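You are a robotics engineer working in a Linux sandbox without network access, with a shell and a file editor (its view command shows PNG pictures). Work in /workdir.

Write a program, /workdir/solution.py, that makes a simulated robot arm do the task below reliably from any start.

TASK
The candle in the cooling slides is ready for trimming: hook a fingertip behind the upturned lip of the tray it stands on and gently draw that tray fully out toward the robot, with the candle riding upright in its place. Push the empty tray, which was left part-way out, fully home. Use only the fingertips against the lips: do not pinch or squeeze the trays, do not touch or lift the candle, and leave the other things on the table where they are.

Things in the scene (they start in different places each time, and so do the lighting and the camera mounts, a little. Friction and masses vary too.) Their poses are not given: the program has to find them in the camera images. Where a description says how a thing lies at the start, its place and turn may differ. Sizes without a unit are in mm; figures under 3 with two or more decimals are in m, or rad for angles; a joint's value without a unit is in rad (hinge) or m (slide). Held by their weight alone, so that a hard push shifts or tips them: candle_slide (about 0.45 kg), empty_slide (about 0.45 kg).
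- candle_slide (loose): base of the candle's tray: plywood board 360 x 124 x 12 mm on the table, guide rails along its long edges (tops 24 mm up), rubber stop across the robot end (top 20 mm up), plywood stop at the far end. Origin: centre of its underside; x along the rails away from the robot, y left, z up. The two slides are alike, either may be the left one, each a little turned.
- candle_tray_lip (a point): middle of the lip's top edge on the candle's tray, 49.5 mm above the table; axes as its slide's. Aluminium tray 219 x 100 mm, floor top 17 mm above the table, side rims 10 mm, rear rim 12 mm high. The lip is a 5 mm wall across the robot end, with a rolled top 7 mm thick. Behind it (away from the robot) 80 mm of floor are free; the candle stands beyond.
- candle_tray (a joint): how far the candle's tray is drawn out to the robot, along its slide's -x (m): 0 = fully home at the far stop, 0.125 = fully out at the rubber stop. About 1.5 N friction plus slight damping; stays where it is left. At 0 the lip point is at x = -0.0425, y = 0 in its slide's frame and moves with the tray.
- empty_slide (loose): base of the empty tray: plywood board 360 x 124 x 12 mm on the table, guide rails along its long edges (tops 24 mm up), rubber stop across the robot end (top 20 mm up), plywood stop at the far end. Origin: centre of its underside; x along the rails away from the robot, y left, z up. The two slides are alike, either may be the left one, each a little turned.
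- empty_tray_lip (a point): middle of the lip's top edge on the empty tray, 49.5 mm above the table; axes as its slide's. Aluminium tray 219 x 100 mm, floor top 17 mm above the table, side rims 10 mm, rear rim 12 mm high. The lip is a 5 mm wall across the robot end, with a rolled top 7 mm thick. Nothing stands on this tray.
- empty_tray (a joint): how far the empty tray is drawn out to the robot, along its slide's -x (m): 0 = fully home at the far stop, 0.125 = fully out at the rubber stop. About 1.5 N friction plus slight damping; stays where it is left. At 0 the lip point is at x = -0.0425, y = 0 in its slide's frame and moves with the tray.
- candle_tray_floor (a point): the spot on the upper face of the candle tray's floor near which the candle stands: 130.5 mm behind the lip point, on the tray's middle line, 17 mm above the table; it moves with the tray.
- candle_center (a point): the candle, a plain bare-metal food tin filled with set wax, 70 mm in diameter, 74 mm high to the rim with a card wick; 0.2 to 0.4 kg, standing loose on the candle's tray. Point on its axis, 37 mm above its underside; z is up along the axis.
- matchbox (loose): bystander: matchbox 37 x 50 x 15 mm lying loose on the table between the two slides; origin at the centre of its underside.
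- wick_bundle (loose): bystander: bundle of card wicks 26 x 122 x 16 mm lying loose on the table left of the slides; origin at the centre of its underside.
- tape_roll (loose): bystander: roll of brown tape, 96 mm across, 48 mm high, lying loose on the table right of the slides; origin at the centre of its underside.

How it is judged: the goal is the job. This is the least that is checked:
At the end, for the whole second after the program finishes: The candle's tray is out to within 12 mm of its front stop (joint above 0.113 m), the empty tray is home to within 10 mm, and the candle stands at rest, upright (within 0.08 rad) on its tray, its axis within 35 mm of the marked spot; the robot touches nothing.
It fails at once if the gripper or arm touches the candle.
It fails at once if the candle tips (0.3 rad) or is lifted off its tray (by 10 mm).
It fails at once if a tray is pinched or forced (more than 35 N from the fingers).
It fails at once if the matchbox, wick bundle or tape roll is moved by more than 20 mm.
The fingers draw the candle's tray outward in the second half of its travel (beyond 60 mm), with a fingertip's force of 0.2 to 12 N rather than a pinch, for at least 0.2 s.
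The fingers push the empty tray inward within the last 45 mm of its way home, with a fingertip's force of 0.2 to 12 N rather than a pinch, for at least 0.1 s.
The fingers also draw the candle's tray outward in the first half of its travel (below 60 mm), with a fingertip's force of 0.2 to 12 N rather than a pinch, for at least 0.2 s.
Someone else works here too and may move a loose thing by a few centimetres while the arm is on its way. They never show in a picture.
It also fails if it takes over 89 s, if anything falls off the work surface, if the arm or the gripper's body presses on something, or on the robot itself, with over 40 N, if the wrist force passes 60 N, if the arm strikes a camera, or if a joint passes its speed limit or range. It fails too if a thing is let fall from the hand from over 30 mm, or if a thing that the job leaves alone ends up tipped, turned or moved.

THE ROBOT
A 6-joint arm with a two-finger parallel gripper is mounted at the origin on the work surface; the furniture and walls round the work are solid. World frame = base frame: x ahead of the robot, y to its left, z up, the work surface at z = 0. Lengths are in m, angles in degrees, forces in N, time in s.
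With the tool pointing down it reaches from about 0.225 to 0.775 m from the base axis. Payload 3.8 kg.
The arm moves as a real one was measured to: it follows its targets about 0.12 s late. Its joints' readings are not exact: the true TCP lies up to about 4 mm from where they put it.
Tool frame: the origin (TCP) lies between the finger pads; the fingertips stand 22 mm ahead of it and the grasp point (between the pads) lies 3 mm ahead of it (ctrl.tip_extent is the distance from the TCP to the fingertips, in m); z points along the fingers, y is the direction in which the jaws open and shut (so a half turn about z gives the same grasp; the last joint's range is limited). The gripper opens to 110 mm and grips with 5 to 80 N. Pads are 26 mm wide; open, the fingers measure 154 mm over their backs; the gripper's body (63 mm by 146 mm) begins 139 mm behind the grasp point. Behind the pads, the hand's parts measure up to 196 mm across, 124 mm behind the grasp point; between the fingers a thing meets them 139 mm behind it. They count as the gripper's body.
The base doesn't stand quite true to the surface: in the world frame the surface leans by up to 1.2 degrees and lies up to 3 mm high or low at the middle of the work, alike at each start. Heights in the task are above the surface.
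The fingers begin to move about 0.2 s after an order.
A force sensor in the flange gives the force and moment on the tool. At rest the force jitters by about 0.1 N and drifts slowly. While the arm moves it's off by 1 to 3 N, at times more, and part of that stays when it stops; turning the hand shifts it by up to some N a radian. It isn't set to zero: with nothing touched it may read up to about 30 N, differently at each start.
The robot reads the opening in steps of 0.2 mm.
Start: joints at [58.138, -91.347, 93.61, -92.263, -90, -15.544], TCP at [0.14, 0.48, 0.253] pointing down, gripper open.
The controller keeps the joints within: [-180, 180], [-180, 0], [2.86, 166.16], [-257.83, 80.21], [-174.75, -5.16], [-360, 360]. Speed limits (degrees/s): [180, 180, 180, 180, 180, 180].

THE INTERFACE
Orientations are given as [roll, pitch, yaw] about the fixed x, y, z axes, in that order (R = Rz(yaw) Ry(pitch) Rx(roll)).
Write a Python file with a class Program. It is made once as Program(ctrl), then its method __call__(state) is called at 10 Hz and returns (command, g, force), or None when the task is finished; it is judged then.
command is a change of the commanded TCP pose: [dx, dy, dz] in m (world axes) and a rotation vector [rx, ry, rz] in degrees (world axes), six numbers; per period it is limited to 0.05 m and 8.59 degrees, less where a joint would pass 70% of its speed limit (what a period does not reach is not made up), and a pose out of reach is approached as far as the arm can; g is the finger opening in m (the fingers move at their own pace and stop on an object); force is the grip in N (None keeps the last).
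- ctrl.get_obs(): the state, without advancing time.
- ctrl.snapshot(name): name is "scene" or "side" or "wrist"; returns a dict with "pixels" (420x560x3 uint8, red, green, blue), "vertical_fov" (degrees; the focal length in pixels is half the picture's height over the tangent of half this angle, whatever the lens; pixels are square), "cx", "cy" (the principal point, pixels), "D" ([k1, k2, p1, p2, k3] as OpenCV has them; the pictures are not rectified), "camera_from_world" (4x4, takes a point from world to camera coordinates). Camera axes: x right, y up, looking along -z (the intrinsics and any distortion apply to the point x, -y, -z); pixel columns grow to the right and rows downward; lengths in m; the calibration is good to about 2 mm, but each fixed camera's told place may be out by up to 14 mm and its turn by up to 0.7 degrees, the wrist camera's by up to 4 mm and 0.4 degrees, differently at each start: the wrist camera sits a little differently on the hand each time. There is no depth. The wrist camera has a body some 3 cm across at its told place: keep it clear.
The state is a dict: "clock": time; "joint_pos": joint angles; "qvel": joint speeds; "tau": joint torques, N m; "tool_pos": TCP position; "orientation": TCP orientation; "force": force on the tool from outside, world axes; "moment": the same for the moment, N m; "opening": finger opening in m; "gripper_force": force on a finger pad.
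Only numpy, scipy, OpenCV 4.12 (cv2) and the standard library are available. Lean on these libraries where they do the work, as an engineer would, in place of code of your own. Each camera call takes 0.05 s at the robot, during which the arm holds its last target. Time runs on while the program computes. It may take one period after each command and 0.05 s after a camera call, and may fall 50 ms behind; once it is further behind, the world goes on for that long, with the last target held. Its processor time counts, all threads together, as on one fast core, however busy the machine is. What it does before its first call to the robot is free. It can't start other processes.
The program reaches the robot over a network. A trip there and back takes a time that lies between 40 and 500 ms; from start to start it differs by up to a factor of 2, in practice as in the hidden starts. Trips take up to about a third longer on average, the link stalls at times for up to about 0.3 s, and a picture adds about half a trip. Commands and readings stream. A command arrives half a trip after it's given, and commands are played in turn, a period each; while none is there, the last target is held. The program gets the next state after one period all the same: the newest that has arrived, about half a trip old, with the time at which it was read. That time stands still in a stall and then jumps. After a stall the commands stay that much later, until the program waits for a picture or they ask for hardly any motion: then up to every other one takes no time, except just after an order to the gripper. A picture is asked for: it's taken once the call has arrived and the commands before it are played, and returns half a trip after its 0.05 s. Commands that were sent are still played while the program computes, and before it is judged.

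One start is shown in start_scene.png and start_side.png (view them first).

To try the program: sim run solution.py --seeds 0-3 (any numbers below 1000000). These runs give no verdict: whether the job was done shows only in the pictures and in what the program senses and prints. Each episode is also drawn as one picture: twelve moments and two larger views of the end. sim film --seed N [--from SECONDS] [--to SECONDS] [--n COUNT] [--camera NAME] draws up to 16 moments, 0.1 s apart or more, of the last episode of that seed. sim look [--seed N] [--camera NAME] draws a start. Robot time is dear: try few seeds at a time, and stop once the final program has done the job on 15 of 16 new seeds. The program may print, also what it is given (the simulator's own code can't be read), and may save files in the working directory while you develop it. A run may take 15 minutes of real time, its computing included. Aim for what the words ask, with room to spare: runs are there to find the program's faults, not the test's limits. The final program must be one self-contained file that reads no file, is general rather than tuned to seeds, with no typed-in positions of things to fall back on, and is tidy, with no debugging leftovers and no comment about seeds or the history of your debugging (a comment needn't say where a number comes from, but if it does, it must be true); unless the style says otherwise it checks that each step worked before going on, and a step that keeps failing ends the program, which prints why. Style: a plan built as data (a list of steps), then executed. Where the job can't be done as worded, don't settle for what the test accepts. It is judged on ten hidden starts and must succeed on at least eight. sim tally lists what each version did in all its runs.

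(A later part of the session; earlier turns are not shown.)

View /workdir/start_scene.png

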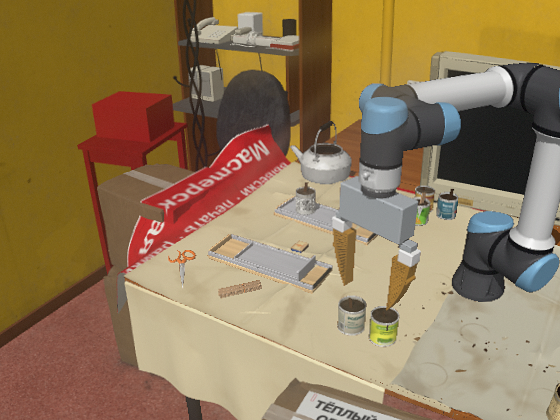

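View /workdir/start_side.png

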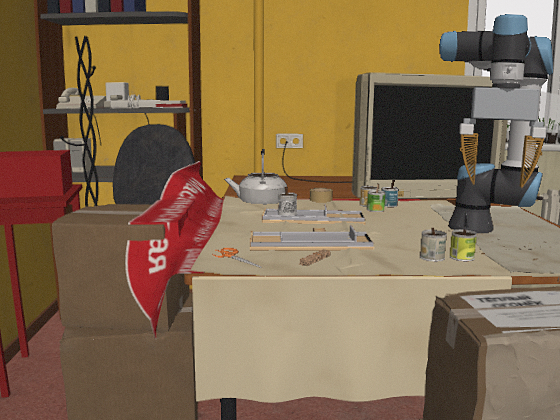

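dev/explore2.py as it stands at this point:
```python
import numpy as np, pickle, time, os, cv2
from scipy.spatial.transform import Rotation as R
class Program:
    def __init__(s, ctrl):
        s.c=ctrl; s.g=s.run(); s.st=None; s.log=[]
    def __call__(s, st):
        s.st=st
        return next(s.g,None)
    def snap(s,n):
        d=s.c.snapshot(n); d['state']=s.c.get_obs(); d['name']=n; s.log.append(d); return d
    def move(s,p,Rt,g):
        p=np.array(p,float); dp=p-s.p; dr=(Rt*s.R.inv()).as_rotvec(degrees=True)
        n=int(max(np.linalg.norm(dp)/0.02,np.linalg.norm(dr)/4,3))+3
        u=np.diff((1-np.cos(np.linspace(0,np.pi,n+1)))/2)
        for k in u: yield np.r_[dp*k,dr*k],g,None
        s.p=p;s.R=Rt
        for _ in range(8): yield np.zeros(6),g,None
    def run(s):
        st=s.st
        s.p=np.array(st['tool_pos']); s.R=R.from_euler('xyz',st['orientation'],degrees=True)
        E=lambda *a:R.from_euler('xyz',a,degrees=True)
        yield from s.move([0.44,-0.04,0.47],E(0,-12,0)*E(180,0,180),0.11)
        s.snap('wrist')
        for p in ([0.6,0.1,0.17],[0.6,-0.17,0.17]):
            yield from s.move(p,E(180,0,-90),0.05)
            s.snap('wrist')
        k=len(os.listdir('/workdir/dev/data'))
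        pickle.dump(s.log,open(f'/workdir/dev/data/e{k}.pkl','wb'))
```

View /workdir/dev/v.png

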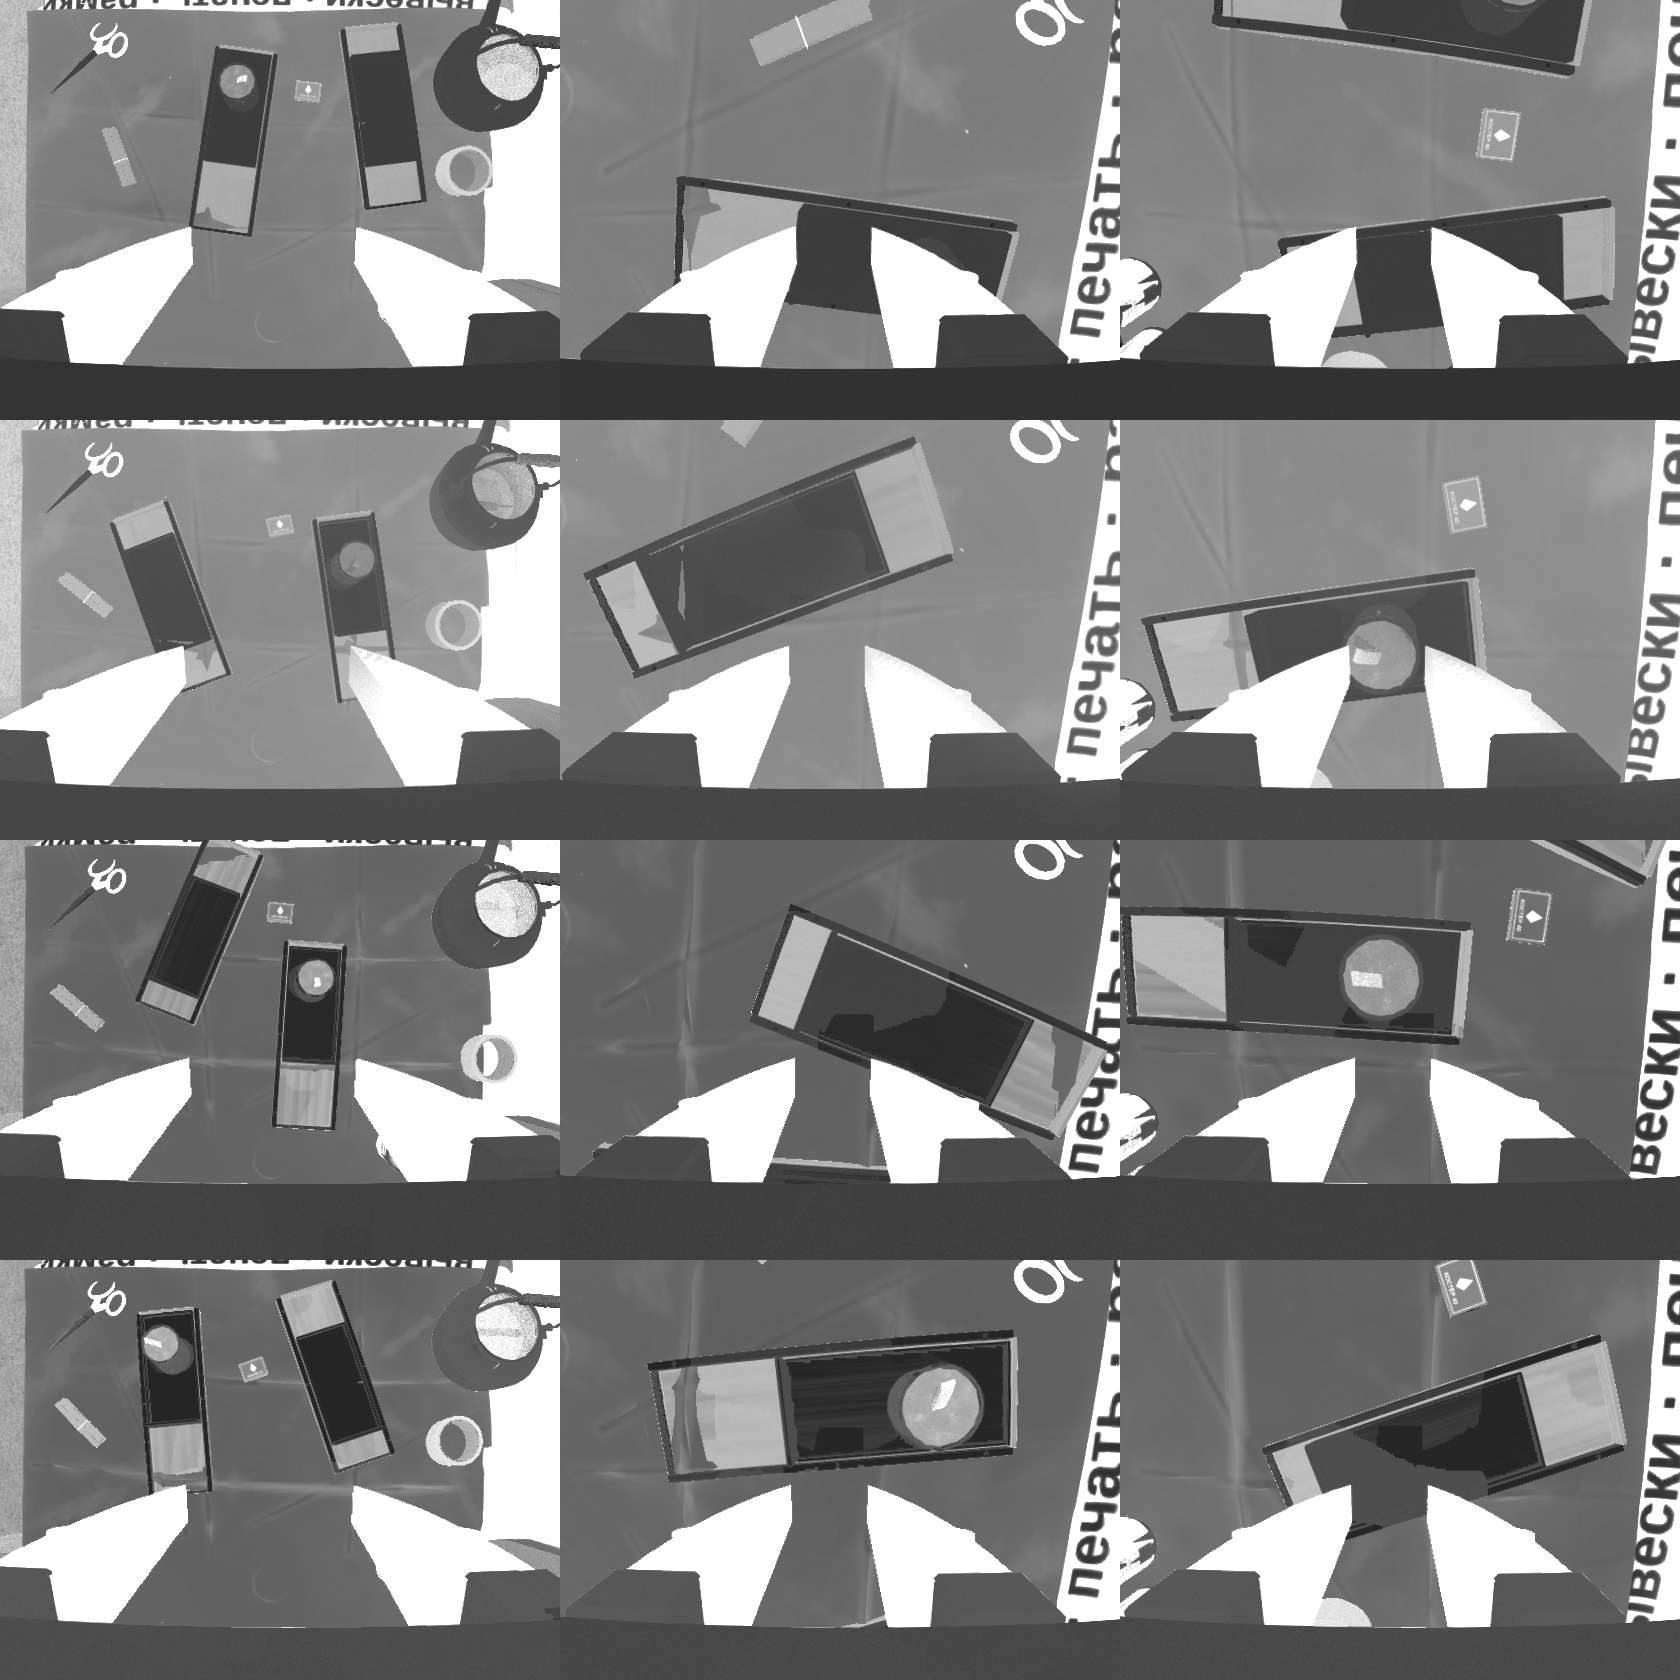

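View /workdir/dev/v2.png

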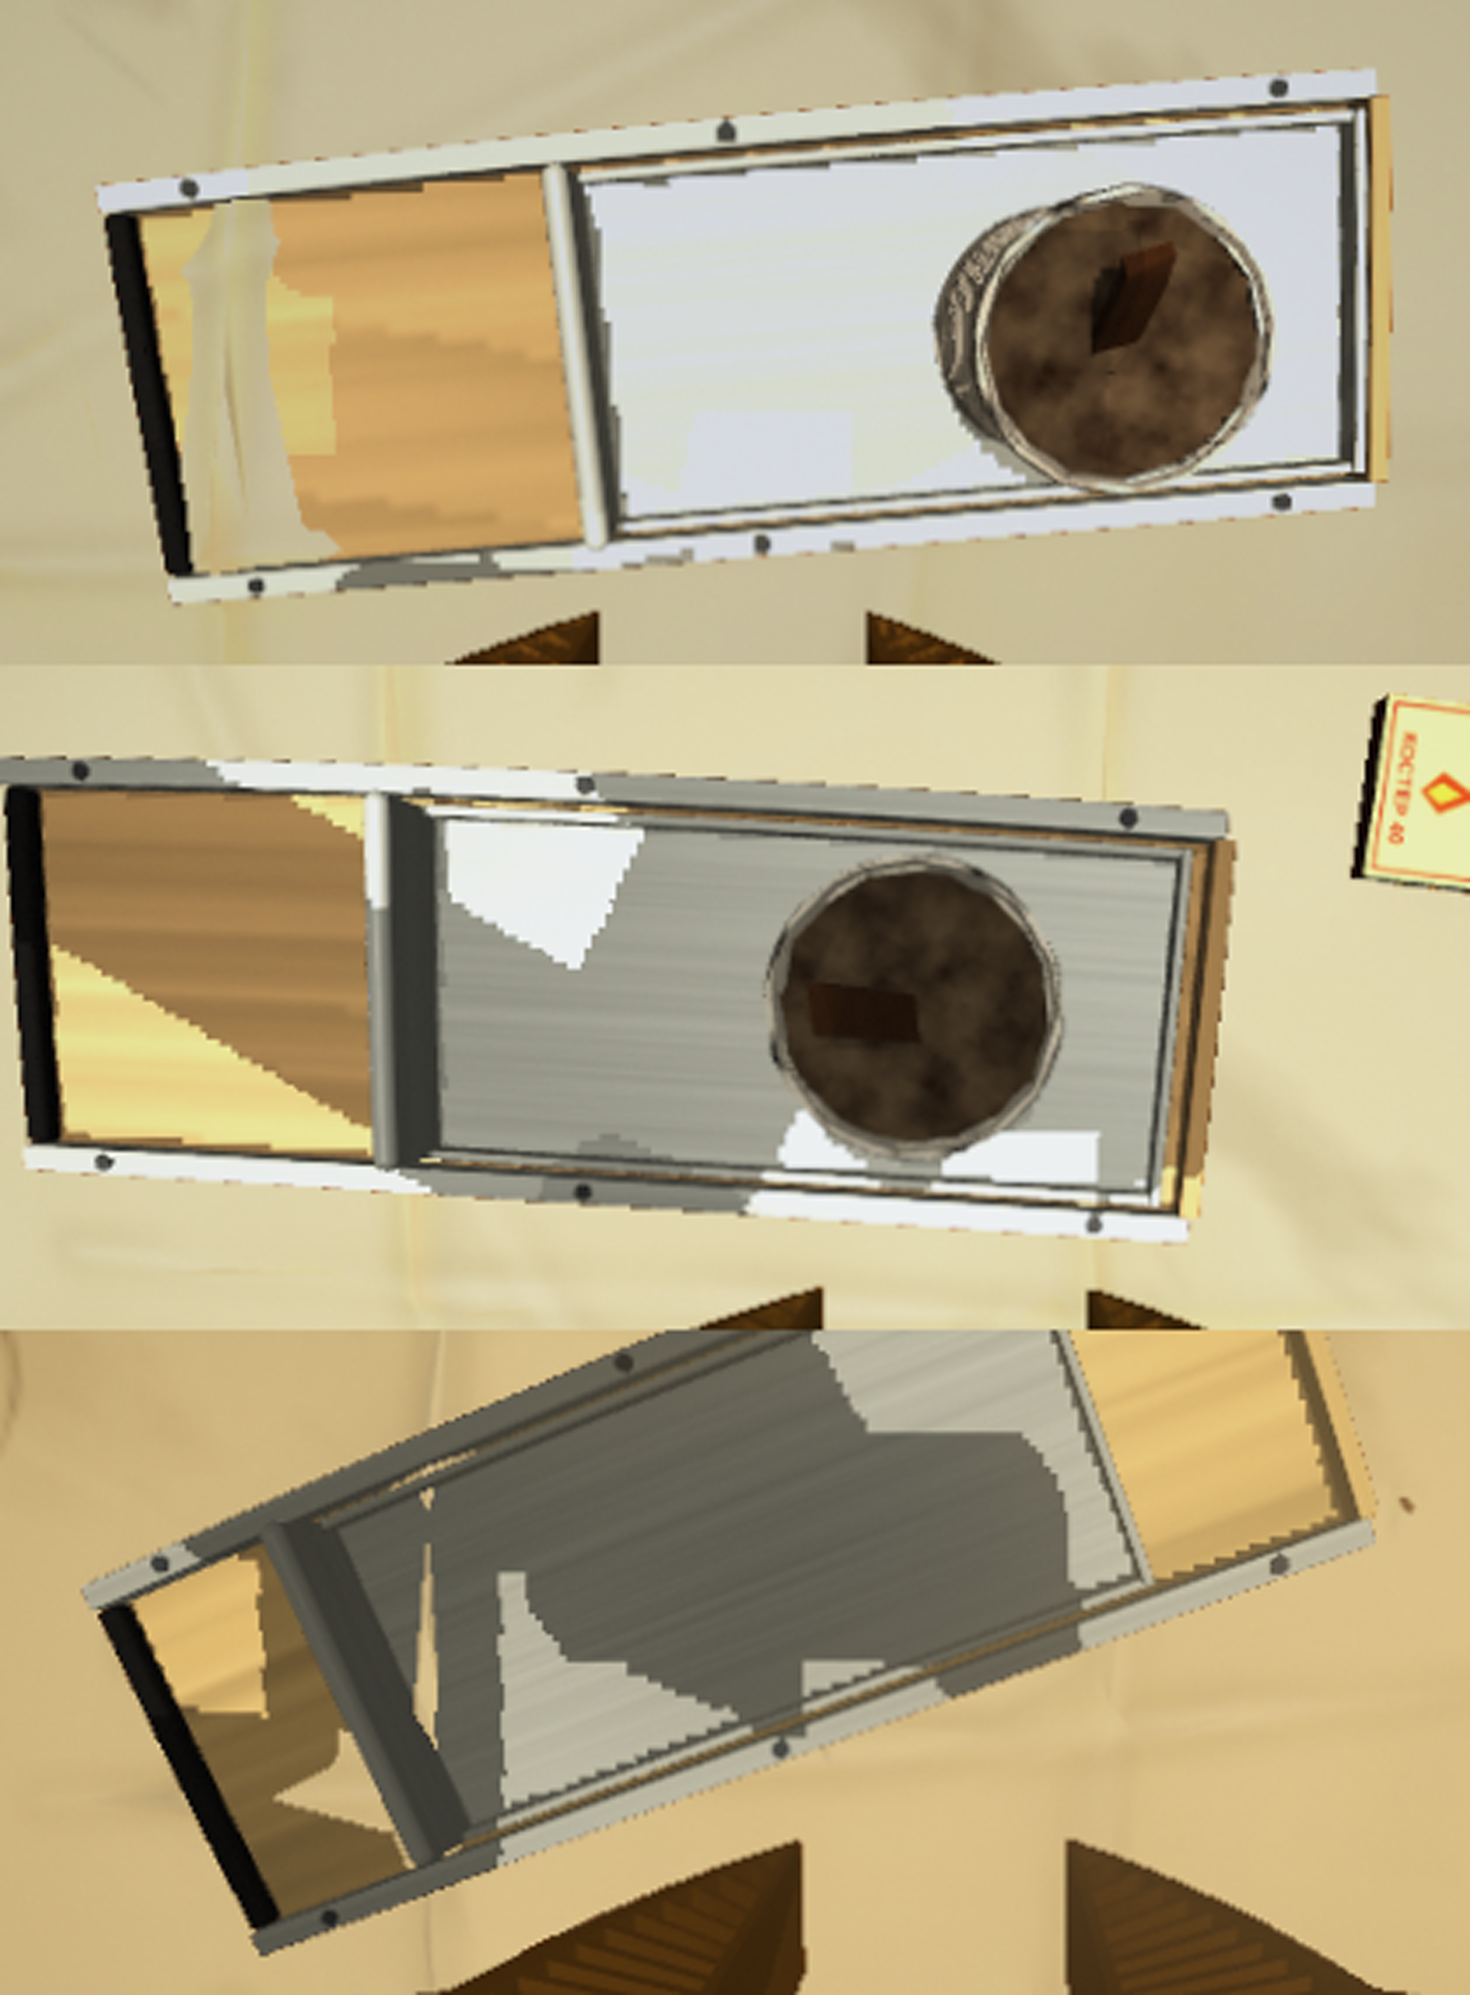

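```bash
cd /workdir; cat > dev/vision.py <<'E'
from dataclasses import dataclass, replace
from functools import partial
from typing import Callable, NamedTuple, Optional

import cv2
import numpy as np
from scipy.ndimage import correlate1d, map_coordinates
from scipy.optimize import least_squares
from scipy.spatial.transform import Rotation

# Slide and tray, in the slide's frame (m).
HALF_LENGTH, HALF_WIDTH = 0.180, 0.062
BOARD_TOP, RUBBER_TOP, RAIL_TOP = 0.012, 0.020, 0.024
RAIL_INNER = 0.053
RUBBER_INNER = -0.170
SCREWS_X, SCREW_RADIUS = (-0.155, 0.0, 0.155), 0.0025
TRAVEL = 0.125
LIP_HOME, LIP_TOP, LIP_HALF_WALL, LIP_ROLL = -0.0425, 0.0495, 0.0025, 0.0035
TRAY_LENGTH, TRAY_HALF_WIDTH, TRAY_BOTTOM, REAR_RIM_TOP = 0.219, 0.050, 0.014, 0.029
CANDLE_SPOT, CANDLE_RADIUS, WAX_TOP = 0.1305, 0.035, 0.087


class StepFailed(Exception):
    """A step's check did not pass; the message says why."""


# ---------------------------------------------------------------- perception

@dataclass(frozen=True)
class Slide:
    """Pose of a slide in the world, and how far its tray is drawn out."""
    origin: np.ndarray
    angles: np.ndarray  # roll, pitch, yaw (rad)
    drawn: float

    @property
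    def rotation(self):
        return Rotation.from_euler("xyz", self.angles)

    @property
    def lip_x(self):
        return LIP_HOME - self.drawn

    @property
    def lip(self):
        return self.to_world([self.lip_x, 0.0, LIP_TOP])

    def to_world(self, points):
        return self.rotation.apply(points) + self.origin

    def to_local(self, points):
        return self.rotation.apply(points - self.origin, inverse=True)


class View:
    """An undistorted wrist picture, as maps of colour warmth and of log brightness.

    Warmth (the log ratio of yellow to blue) tells bare metal from cloth and plywood
    and is hardly changed by shadows.
    """
    BORDER = 20

    def __init__(self, shot, state):
        rows, cols = shot["pixels"].shape[:2]
        focal = rows / 2 / np.tan(np.radians(shot["vertical_fov"]) / 2)
        lens = np.array([[focal, 0, shot["cx"]], [0, focal, shot["cy"]], [0, 0, 1]])
        ideal = lens + self.BORDER * np.array([[0, 0, 1], [0, 0, 1], [0, 0, 0]])
        size = (cols + 2 * self.BORDER, rows + 2 * self.BORDER)
        maps = cv2.initUndistortRectifyMap(lens, np.asarray(shot["D"]), None, ideal, size, cv2.CV_32FC1)
        camera_from_world = np.asarray(shot["camera_from_world"])
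        self.projection = ideal @ np.diag([1, -1, -1]) @ camera_from_world[:3]
        self.position = np.linalg.inv(camera_from_world)[:3, 3]

        rgb = cv2.remap(shot["pixels"].astype(np.float32), *maps, cv2.INTER_LINEAR) + 4
        self.valid = cv2.remap(np.ones((rows, cols), np.float32), *maps, cv2.INTER_LINEAR) // 1
        self.valid[self._hand_mask(state)] = 0
        warmth = np.log((rgb[..., 0] + rgb[..., 1]) / (2 * rgb[..., 2]))
        brightness = np.log(rgb.mean(axis=2))
        # Both are taken relative to the tablecloth, which fills most of the picture.
        self.warmth = warmth - np.median(warmth[self.valid > 0])
        self.brightness = brightness - np.median(brightness[self.valid > 0])

    def _hand_mask(self, state):
        """Pixels that the fingers or the gripper's body may cover."""
        tool = Rotation.from_euler("xyz", state["orientation"], degrees=True)
        half = state["opening"] / 2
        # Each part is a list of sections: (z, half width in x, from y, to y) in the tool frame.
        finger = [(0.022, 0.012, 0.0, 0.002), (-0.040, 0.013, 0.0, 0.024), (-0.120, 0.016, 0.0, 0.046)]
        parts = [[(z, x, side * (half + a), side * (half + b)) for z, x, a, b in finger] for side in (-1, 1)]
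        parts.append([(-0.136, 0.032, -0.09, 0.09)])
        mask = np.zeros(self.valid.shape, np.uint8)
        for part in parts:
            corners = [(sign * x, y, z) for z, x, *ys in part for y in ys for sign in (-1, 1)]
            pixels = self.project(tool.apply(corners) + state["tool_pos"])
            cv2.fillConvexPoly(mask, cv2.convexHull(pixels.astype(np.int32)), 1)
        return cv2.dilate(mask, np.ones((21, 21), np.uint8)) > 0

    def project(self, points):
        pixels = points @ self.projection[:, :3].T + self.projection[:, 3]
        return pixels[..., :2] / pixels[..., 2:]

    def sample(self, image, points):
        """Values of an image at world points."""
        pixels = self.project(points)
        return map_coordinates(image, [pixels[..., 1], pixels[..., 0]], order=1)

    def plan(self, image, centre, yaw, cell, half_cells):
        """A level plane through centre, seen from above; columns run along yaw.

        Returns the picture and the matrix that takes (column, row, 1) to the world.
        """
        axes = Rotation.from_euler("z", yaw).as_matrix()[:, :2] * cell
        to_world = np.column_stack([axes, centre - axes @ half_cells])
        homography = self.projection @ np.vstack([to_world, [0, 0, 1]])
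        size = tuple(int(2 * n + 1) for n in half_cells)
        return cv2.warpPerspective(image, homography, size, flags=cv2.INTER_LINEAR | cv2.WARP_INVERSE_MAP), to_world


def match_slides(view, centre, reach, yaws, count):
    """Coarse search for slides whose origin is within reach of centre; best first."""
    cell = 0.003
    x, y = np.meshgrid(np.arange(-66, 67) * cell, np.arange(-26, 27) * cell)
    board = (abs(x) < HALF_LENGTH) & (abs(y) < HALF_WIDTH)
    bed = board & (abs(y) < RAIL_INNER) & (x > RUBBER_INNER)
    tray = bed & (x > LIP_HOME) & (x < LIP_HOME + TRAY_LENGTH)
    rubber = board & (abs(y) < RAIL_INNER) & ~bed
    # The tray may be anywhere along its travel, so it is matched apart from the base.
    base_kernel = np.select([bed, board], [-0.3, 2.0], -1.0).astype(np.float32)
    tray_kernel = (0.6 * tray).astype(np.float32)
    rubber_kernel = (4.0 * rubber).astype(np.float32)
    perfect = abs(base_kernel).sum() + rubber_kernel.sum()
    metal = np.clip((-0.11 - view.warmth) / 0.06, -1, 1) * view.valid
    black = np.clip((-1.0 - view.brightness) / 0.5, 0, 1) * view.valid

    slack = round(TRAVEL / cell)
    half_cells = round(reach / cell) + np.array([x.shape[1] // 2 + slack, x.shape[0] // 2])
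    centre = centre + [0, 0, RAIL_TOP]
    found = []
    for yaw in yaws:
        metal_plan, to_world = view.plan(metal, centre, yaw, cell, half_cells)
        black_plan, _ = view.plan(black, centre, yaw, cell, half_cells)
        trays = cv2.matchTemplate(metal_plan[:, :-slack], tray_kernel, cv2.TM_CCORR)
        score = (cv2.matchTemplate(metal_plan[:, slack:-slack], base_kernel, cv2.TM_CCORR)
                 + cv2.matchTemplate(black_plan[:, slack:-slack], rubber_kernel, cv2.TM_CCORR)
                 + cv2.dilate(trays, np.ones((1, slack + 1), np.uint8), anchor=(slack, 0))[:, slack:])
        for _ in range(count):
            _, best, _, (col, row) = cv2.minMaxLoc(score)
            origin = to_world @ [col + slack + x.shape[1] // 2, row + x.shape[0] // 2, 1] - [0, 0, RAIL_TOP]
            drawn = (slack - np.argmax(trays[row, col:col + slack + 1])) * cell
            found.append((best / perfect, Slide(origin, np.array([0, 0, yaw]), drawn)))
            cv2.circle(score, (col, row), round(2 * HALF_WIDTH / cell), float(score.min()), -1)

    slides = []
    for quality, slide in sorted(found, key=lambda item: -item[0]):
        if all(abs(other.to_local(slide.origin)[1]) > 1.8 * HALF_WIDTH for _, other in slides):
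            slides.append((quality, slide))
    return slides[:count]


class Edge(NamedTuple):
    """A straight boundary of the slide or its tray, to be found in a picture."""
    group: str
    axis: int       # the slide axis that crosses the edge
    outward: int    # direction along that axis in which the metal or rubber ends
    section: list   # corners (place on the axis, height); the outermost in view forms the edge
    along: np.ndarray  # places along the edge at which it is looked for
    cue: str        # "warm": warmer outside; "bright": brighter outside; "spot": a dark dot
    on_tray: bool = False


def slide_edges(slide):
    across = np.arange(-0.042, 0.043, 0.004)
    length = np.arange(-0.170, 0.171, 0.008)
    bare = length[(length < slide.lip_x - 0.02) | (length > slide.lip_x + TRAY_LENGTH + 0.02)]
    rail_y = (RAIL_INNER + HALF_WIDTH) / 2
    rail_lines = np.add.outer([-rail_y, rail_y], [-0.001, 0.0, 0.001]).ravel()

    def wall(place, top, bottom=BOARD_TOP):
        return [(place, top), (place, bottom)]

    edges = [Edge("rubber", 0, -1, wall(-HALF_LENGTH, RUBBER_TOP), across, "bright"),
             Edge("rail end", 0, -1, wall(-HALF_LENGTH, RAIL_TOP), rail_lines, "warm"),
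             Edge("rail end", 0, 1, wall(HALF_LENGTH, RAIL_TOP), rail_lines, "warm")]
    edges += [Edge("screw", 0, 1, [(x, RAIL_TOP)], rail_lines, "spot") for x in SCREWS_X]
    for side in (-1, 1):
        edges.append(Edge("rail", 1, side, wall(side * HALF_WIDTH, RAIL_TOP), length, "warm"))
        edges.append(Edge("rail", 1, -side, wall(side * RAIL_INNER, RAIL_TOP), bare, "warm"))
    front = LIP_HOME - LIP_HALF_WALL
    if slide.drawn < TRAVEL - 0.007:
        lip = [(LIP_HOME - LIP_ROLL, LIP_TOP - LIP_ROLL), (front, TRAY_BOTTOM)]
        edges.append(Edge("tray", 0, -1, lip, across, "warm", True))
    if slide.drawn < TRAVEL - 0.025:
        edges.append(Edge("rubber", 0, 1, wall(RUBBER_INNER, RUBBER_TOP), across, "bright"))
    if slide.drawn > 0.015:
        edges.append(Edge("tray", 0, 1, wall(front + TRAY_LENGTH, REAR_RIM_TOP, TRAY_BOTTOM), across, "warm", True))
    return edges


def find_edge(view, slide, edge, span):
    """Looks for an edge within span of where slide puts it.

    Returns the model points at which it was seen (tray at home) and where they were seen (world).
    """
    eye = slide.to_local(view.position)
    shift = slide.drawn * edge.on_tray
    place, height = max(edge.section, key=lambda c: edge.outward * (c[0] - shift - eye[edge.axis]) / (eye[2] - c[1]))
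    model = np.zeros((len(edge.along), 3))
    model[:, edge.axis], model[:, 1 - edge.axis], model[:, 2] = place, edge.along, height
    if not len(model):
        return model, model
    points = slide.to_world(model - [shift, 0, 0])
    normal = slide.rotation.apply(np.eye(3)[edge.axis] * edge.outward)

    pitch = 0.0004
    if edge.cue == "spot":
        n = round(SCREW_RADIUS / pitch)
        kernel, least = np.r_[np.ones(n), -np.ones(2 * n - 1), np.ones(n)], 0.12
    else:
        kernel, least = np.linspace(-1, 1, 9) * np.hanning(11)[1:-1], {"warm": 0.06, "bright": 0.4}[edge.cue]
    kernel = (kernel - kernel.mean()) * 2 / abs(kernel).sum()
    pad = len(kernel) // 2
    offsets = np.arange(-round(span / pitch) - pad, round(span / pitch) + pad + 1) * pitch
    lines = points[:, None] + offsets[:, None] * normal
    profiles = view.sample(view.warmth if edge.cue == "warm" else view.brightness, lines)
    response = correlate1d(profiles, kernel, axis=1)[:, pad:-pad]
    peak = response.argmax(axis=1)
    seen = ((view.sample(view.valid, lines).min(axis=1) > 0.99) & (response.max(axis=1) > least)
            & (peak > 0) & (peak < response.shape[1] - 1))
    return model[seen], (points + offsets[pad + peak, None] * normal)[seen]


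def fit_slide(view, guess):
    """Refines a slide's pose and its tray's travel on the edges in a picture."""
    slide = guess
    for span in (0.008, 0.004, 0.0025):
        edges = slide_edges(slide)
        hits = [find_edge(view, slide, edge, span) for edge in edges]
        owner = np.repeat(np.arange(len(edges)), [len(model) for model, _ in hits])
        model, seen = (np.vstack(part) for part in zip(*hits))
        axis, on_tray, group = (np.array([getattr(e, name) for e in edges])[owner] for name in ("axis", "on_tray", "group"))
        rays = seen - view.position
        if len(rays) < 20:
            raise StepFailed("too few of the slide's edges are in view")

        def gaps(p):
            trial = Slide(p[:3], p[3:6], p[6])
            eye, local = trial.to_local(view.position), trial.rotation.apply(rays, inverse=True)
            crossing = eye + local * ((model[:, 2] - eye[2]) / local[:, 2])[:, None]
            return (crossing - model)[np.arange(len(model)), axis] + trial.drawn * on_tray

        def residuals(p):
            priors = (p - np.r_[guess.origin, guess.angles, guess.drawn]) / [0.05, 0.05, 0.005, 0.005, 0.005, 0.2, 0.05]
            return np.r_[gaps(p) / 0.0005, priors]

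        p = least_squares(residuals, np.r_[slide.origin, slide.angles, slide.drawn], loss="soft_l1", x_scale="jac").x
        slide = Slide(p[:3], p[3:6], p[6])
    return slide, edges, owner, gaps(p), seen
E
cat > dev/t1.py <<'E'
import pickle,time,sys
sys.path.insert(0,'dev')
from vision import *
np.set_printoptions(precision=4,suppress=True,linewidth=160)
ims=[]
for k in range(1,5):
    L=pickle.load(open(f'dev/data/e{k}.pkl','rb'))
    t=time.process_time();v=View(L[0],L[0]['state']); S=match_slides(v,np.array([.6,-.04,0]),.3,np.radians(np.arange(-39,40,3)),3)
    print(k,time.process_time()-t,[(round(q,2),s.origin,np.degrees(s.angles[2]).round(),s.drawn) for q,s in S])
    row=[]
    for j,d in enumerate(L):
        v=View(d,d['state']); im=np.clip(v.warmth*250+128,0,255).astype(np.uint8); im=cv2.cvtColor(im,8); im[v.valid==0,0]//=2
        for q,s in S[:2]:
            if j and np.linalg.norm((s.origin-v.position)[:2])>.17: continue
            t=time.process_time()
            (q,s),=match_slides(v,s.origin,.07,s.angles[2]+np.radians(np.arange(-14,15,2)),1)
            t1=time.process_time()
            try: f,E,o,g,seen=fit_slide(v,s)
            except StepFailed as e: print(e); continue
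            print('  ',j,'q%.2f'%q,'t %.2f %.2f'%(t1-t,time.process_time()-t1),f.origin,np.degrees(f.angles),'%.4f (%.3f)'%(f.drawn,s.drawn))
            if j: print('      ',' '.join(f"{e.group}{e.outward:+d}:{np.median(g[o==i])*1e3:.1f}({(o==i).sum()})" for i,e in enumerate(E) if (o==i).any()))
            for p in v.project(seen): cv2.circle(im,tuple(p.round().astype(int)),1,(0,0,255),-1)
        row.append(im)
    ims.append(np.hstack(row))
cv2.imwrite('dev/v.png',np.vstack(ims))
E
python3 dev/t1.py
```

View /workdir/dev/v.png

```text
1 0.17843944499999997 [(np.float32(0.81), array([ 0.6518, -0.2457,  0.    ]), np.float64(6.0), np.float64(0.054)), (np.float32(0.76), array([0.6008, 0.0419, 0.    ]), np.float64(-9.0), np.float64(0.003)), (np.float32(0.24), array([ 0.6875, -0.4041,  0.    ]), np.float64(-24.0), np.float64(0.003))]
   0 q0.84 t 0.04 0.02 [ 0.6541 -0.2505 -0.011 ] [ 3.3304 -1.095   7.5544] 0.0506 (0.054)
   0 q0.76 t 0.04 0.02 [ 0.6025  0.045  -0.0123] [ 1.0347  0.5126 -7.9817] 0.0007 (0.003)
   1 q0.48 t 0.04 0.02 [ 0.6069  0.0428 -0.0055] [-0.5913  0.2089 -8.1956] 0.0030 (0.003)
       rubber-1:-0.1(18) rail end-1:0.1(3) screw+1:0.2(3) screw+1:-0.1(3) rail+1:-0.0(43) rail-1:0.7(14)
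   2 q0.33 t 0.04 0.03 [ 0.6603 -0.2486 -0.0058] [0.2545 0.1677 7.2157] 0.0506 (0.063)
       rail end+1:0.3(5) rail+1:0.0(27) rail-1:0.9(3) tray+1:0.0(15)
   2 q0.37 t 0.04 0.03 [ 0.6083  0.0495 -0.0025] [ 5.1698 -0.2064 -7.8089] 0.0029 (0.003)
       rubber-1:-0.7(1) rail end-1:-0.3(3) rail end+1:1.6(3) screw+1:2.0(3) screw+1:-0.1(3) screw+1:-1.7(3) rail-1:0.0(43) rail+1:-0.3(14) tray-1:0.0(2)
2 0.15907031799999993 [(np.float32(0.71), array([0.5282, 0.1638, 0.    ]), np.float64(21.0), np.float64(0.057)), (np.float32(0.58), array([ 0.6394, -0.1735,  0.    ]), np.float64(9.0), np.float64(0.126)), (np.float32(0.27), array([ 0.6927, -0.3998,  0.    ]), np.float64(-24.0), np.float64(0.006))]
   0 q0.71 t 0.04 0.02 [ 0.5296  0.1682 -0.0077] [-1.0307 -0.6704 20.328 ] 0.0565 (0.057)
   0 q0.58 t 0.04 0.02 [ 0.6392 -0.1805 -0.0233] [0.1645 0.1872 7.933 ] 0.1255 (0.126)
   1 q0.88 t 0.04 0.02 [ 0.5273  0.1604 -0.0035] [ 0.1679 -0.1294 20.4796] 0.0691 (0.078)
       rubber-1:-0.2(22) rail end-1:1.0(6) rail end+1:2.4(5) screw+1:0.6(6) screw+1:-1.1(6) rail-1:0.3(43) rail+1:-1.4(10) rail+1:-0.3(43) rail-1:1.7(10) tray-1:0.0(2)
   2 q0.42 t 0.04 0.02 [ 0.6313 -0.1832 -0.0103] [ 0.016  -0.0303  7.8798] 0.1229 (0.123)
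       rubber-1:0.0(14) rail-1:-0.0(8) rail+1:0.0(30) tray+1:0.0(15)
3 0.15506571299999994 [(np.float32(0.75), array([0.7026, 0.1102, 0.    ]), np.float64(-21.0), np.float64(0.084)), (np.float32(0.7), array([ 0.4945, -0.1036,  0.    ]), np.float64(-3.0), np.float64(0.006))]
   0 q0.75 t 0.04 0.02 [ 0.7063  0.111  -0.0053] [ -3.4824  -0.3635 -22.0379] 0.0849 (0.084)
   0 q0.70 t 0.04 0.02 [ 0.4943 -0.1042 -0.0154] [-0.0033  1.8111 -3.7464] 0.0072 (0.006)
   1 q0.58 t 0.04 0.02 [ 0.7016  0.1151 -0.002 ] [  2.381   -1.5967 -22.0319] 0.0839 (0.084)
       rubber-1:0.0(22) rail end+1:-0.5(3) screw+1:-2.4(3) rail-1:0.2(14) rail+1:-0.5(11) rail+1:-0.0(43) rail-1:1.5(11) tray-1:-0.4(22) tray+1:0.4(22)
   2 q0.61 t 0.04 0.02 [ 0.4915 -0.0973 -0.0074] [ 1.066   1.7432 -3.7524] 0.0069 (0.018)
       rail end+1:1.2(6) screw+1:0.1(6) screw+1:-1.8(1) rail-1:0.8(43) rail+1:-0.4(13) rail+1:-0.7(42) rail-1:0.4(13) tray-1:0.0(22) rubber+1:-0.0(22)
4 0.161431023 [(np.float32(0.81), array([ 0.6494, -0.1533,  0.    ]), np.float64(18.0), np.float64(0.084)), (np.float32(0.59), array([0.5972, 0.1588, 0.    ]), np.float64(6.0), np.float64(0.0))]
   0 q0.81 t 0.04 0.02 [ 0.6509 -0.1539 -0.0071] [ 5.0428 -1.2563 18.9206] 0.0813 (0.084)
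   0 q0.60 t 0.04 0.03 [ 0.603   0.1648 -0.0177] [1.9902 0.2029 5.0652] 0.0016 (0.000)
   1 q0.67 t 0.04 0.02 [ 0.599   0.158  -0.0023] [0.1244 0.1542 4.8878] 0.0022 (0.000)
       rubber-1:-0.3(22) rail end-1:1.1(6) rail end+1:2.6(3) screw+1:0.3(6) screw+1:-0.7(6) rail-1:0.3(36) rail+1:-1.3(12) rail+1:-0.3(43) rail-1:1.2(14) tray-1:-0.0(22)
   2 q0.58 t 0.04 0.02 [ 0.6523 -0.1542 -0.0061] [-0.0807 -0.5348 18.6627] 0.0795 (0.084)
       rubber-1:-0.4(10) rail end-1:0.5(3) rail end+1:1.8(6) screw+1:0.6(3) screw+1:-0.9(4) rail-1:0.6(24) rail+1:-1.7(7) rail+1:-0.3(43) rail-1:0.9(11) tray+1:-0.0(22)
```

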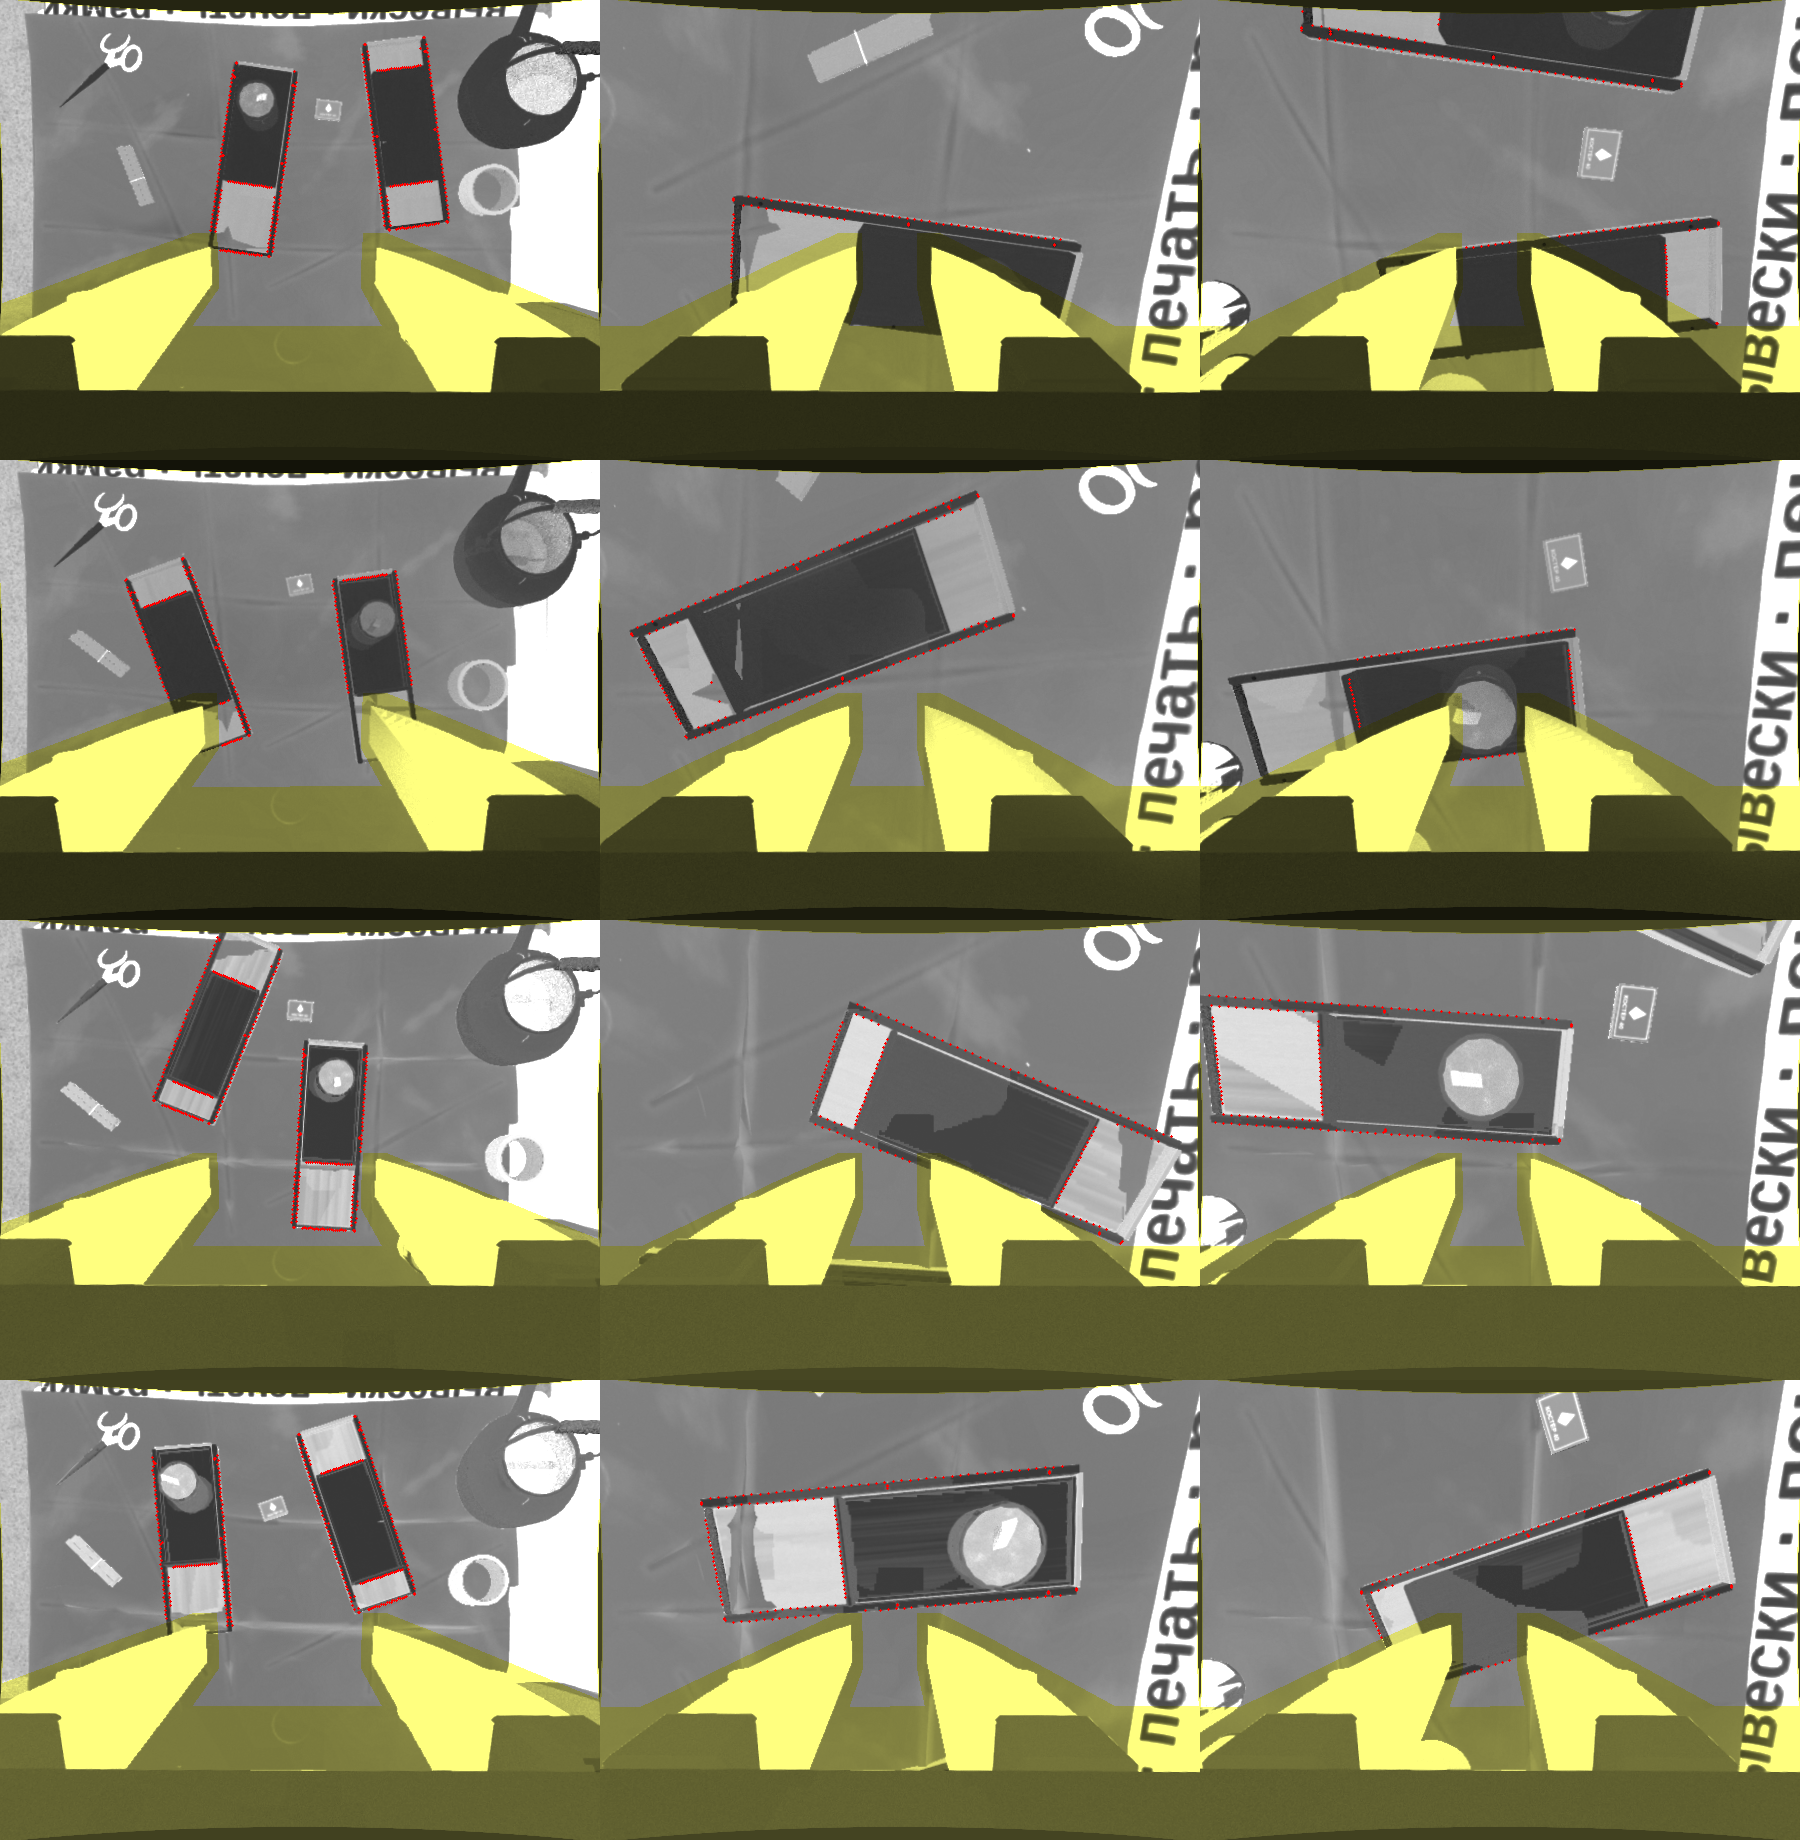

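```bash
cd /workdir; cat > dev/t2.py <<'E'
import pickle,time,sys
sys.path.insert(0,'dev')
from vision import *
out=[]
for k,j,o,yaw in((4,1,[.599,.158,-.0023],4.888),(2,1,[.5273,.1604,-.0035],20.48),(3,2,[.4915,-.0973,-.004],-3.75),(3,1,[.7016,.1151,-.002],-22.03)):
    d=pickle.load(open(f'dev/data/e{k}.pkl','rb'))[j]; v=View(d,d['state'])
    s=Slide(np.array(o),np.radians([0,0,yaw]),0); print(s.to_local(v.position))
    im=np.dstack([v.plan(np.exp(v.brightness+a*v.warmth)*150,s.origin+[0,0,.024],s.angles[2],.0002,np.array([950,340]))[0] for a in(-.6,0,.4)]).clip(0,255).astype(np.uint8)
    for x in range(-190,191,10):
        cv2.line(im,(950+5*x,330),(950+5*x,350),(0,0,255),1); cv2.line(im,(950+5*x,40),(950+5*x,50),(0,0,255),1)
    for y in(-62,-53,53,62): cv2.line(im,(0,340+5*y),(300,340+5*y),(255,0,0),1)
    out.append(im[:420])
cv2.imwrite('dev/v.png',np.vstack(out))
E
python3 dev/t2.py
```

View /workdir/dev/v.png

```text
[0.00800974 0.00848649 0.37200502]
[ 0.07632023 -0.02131451  0.37323945]
[0.11488693 0.0019599  0.37372224]
[-0.10789099  0.0124843   0.37172244]
```

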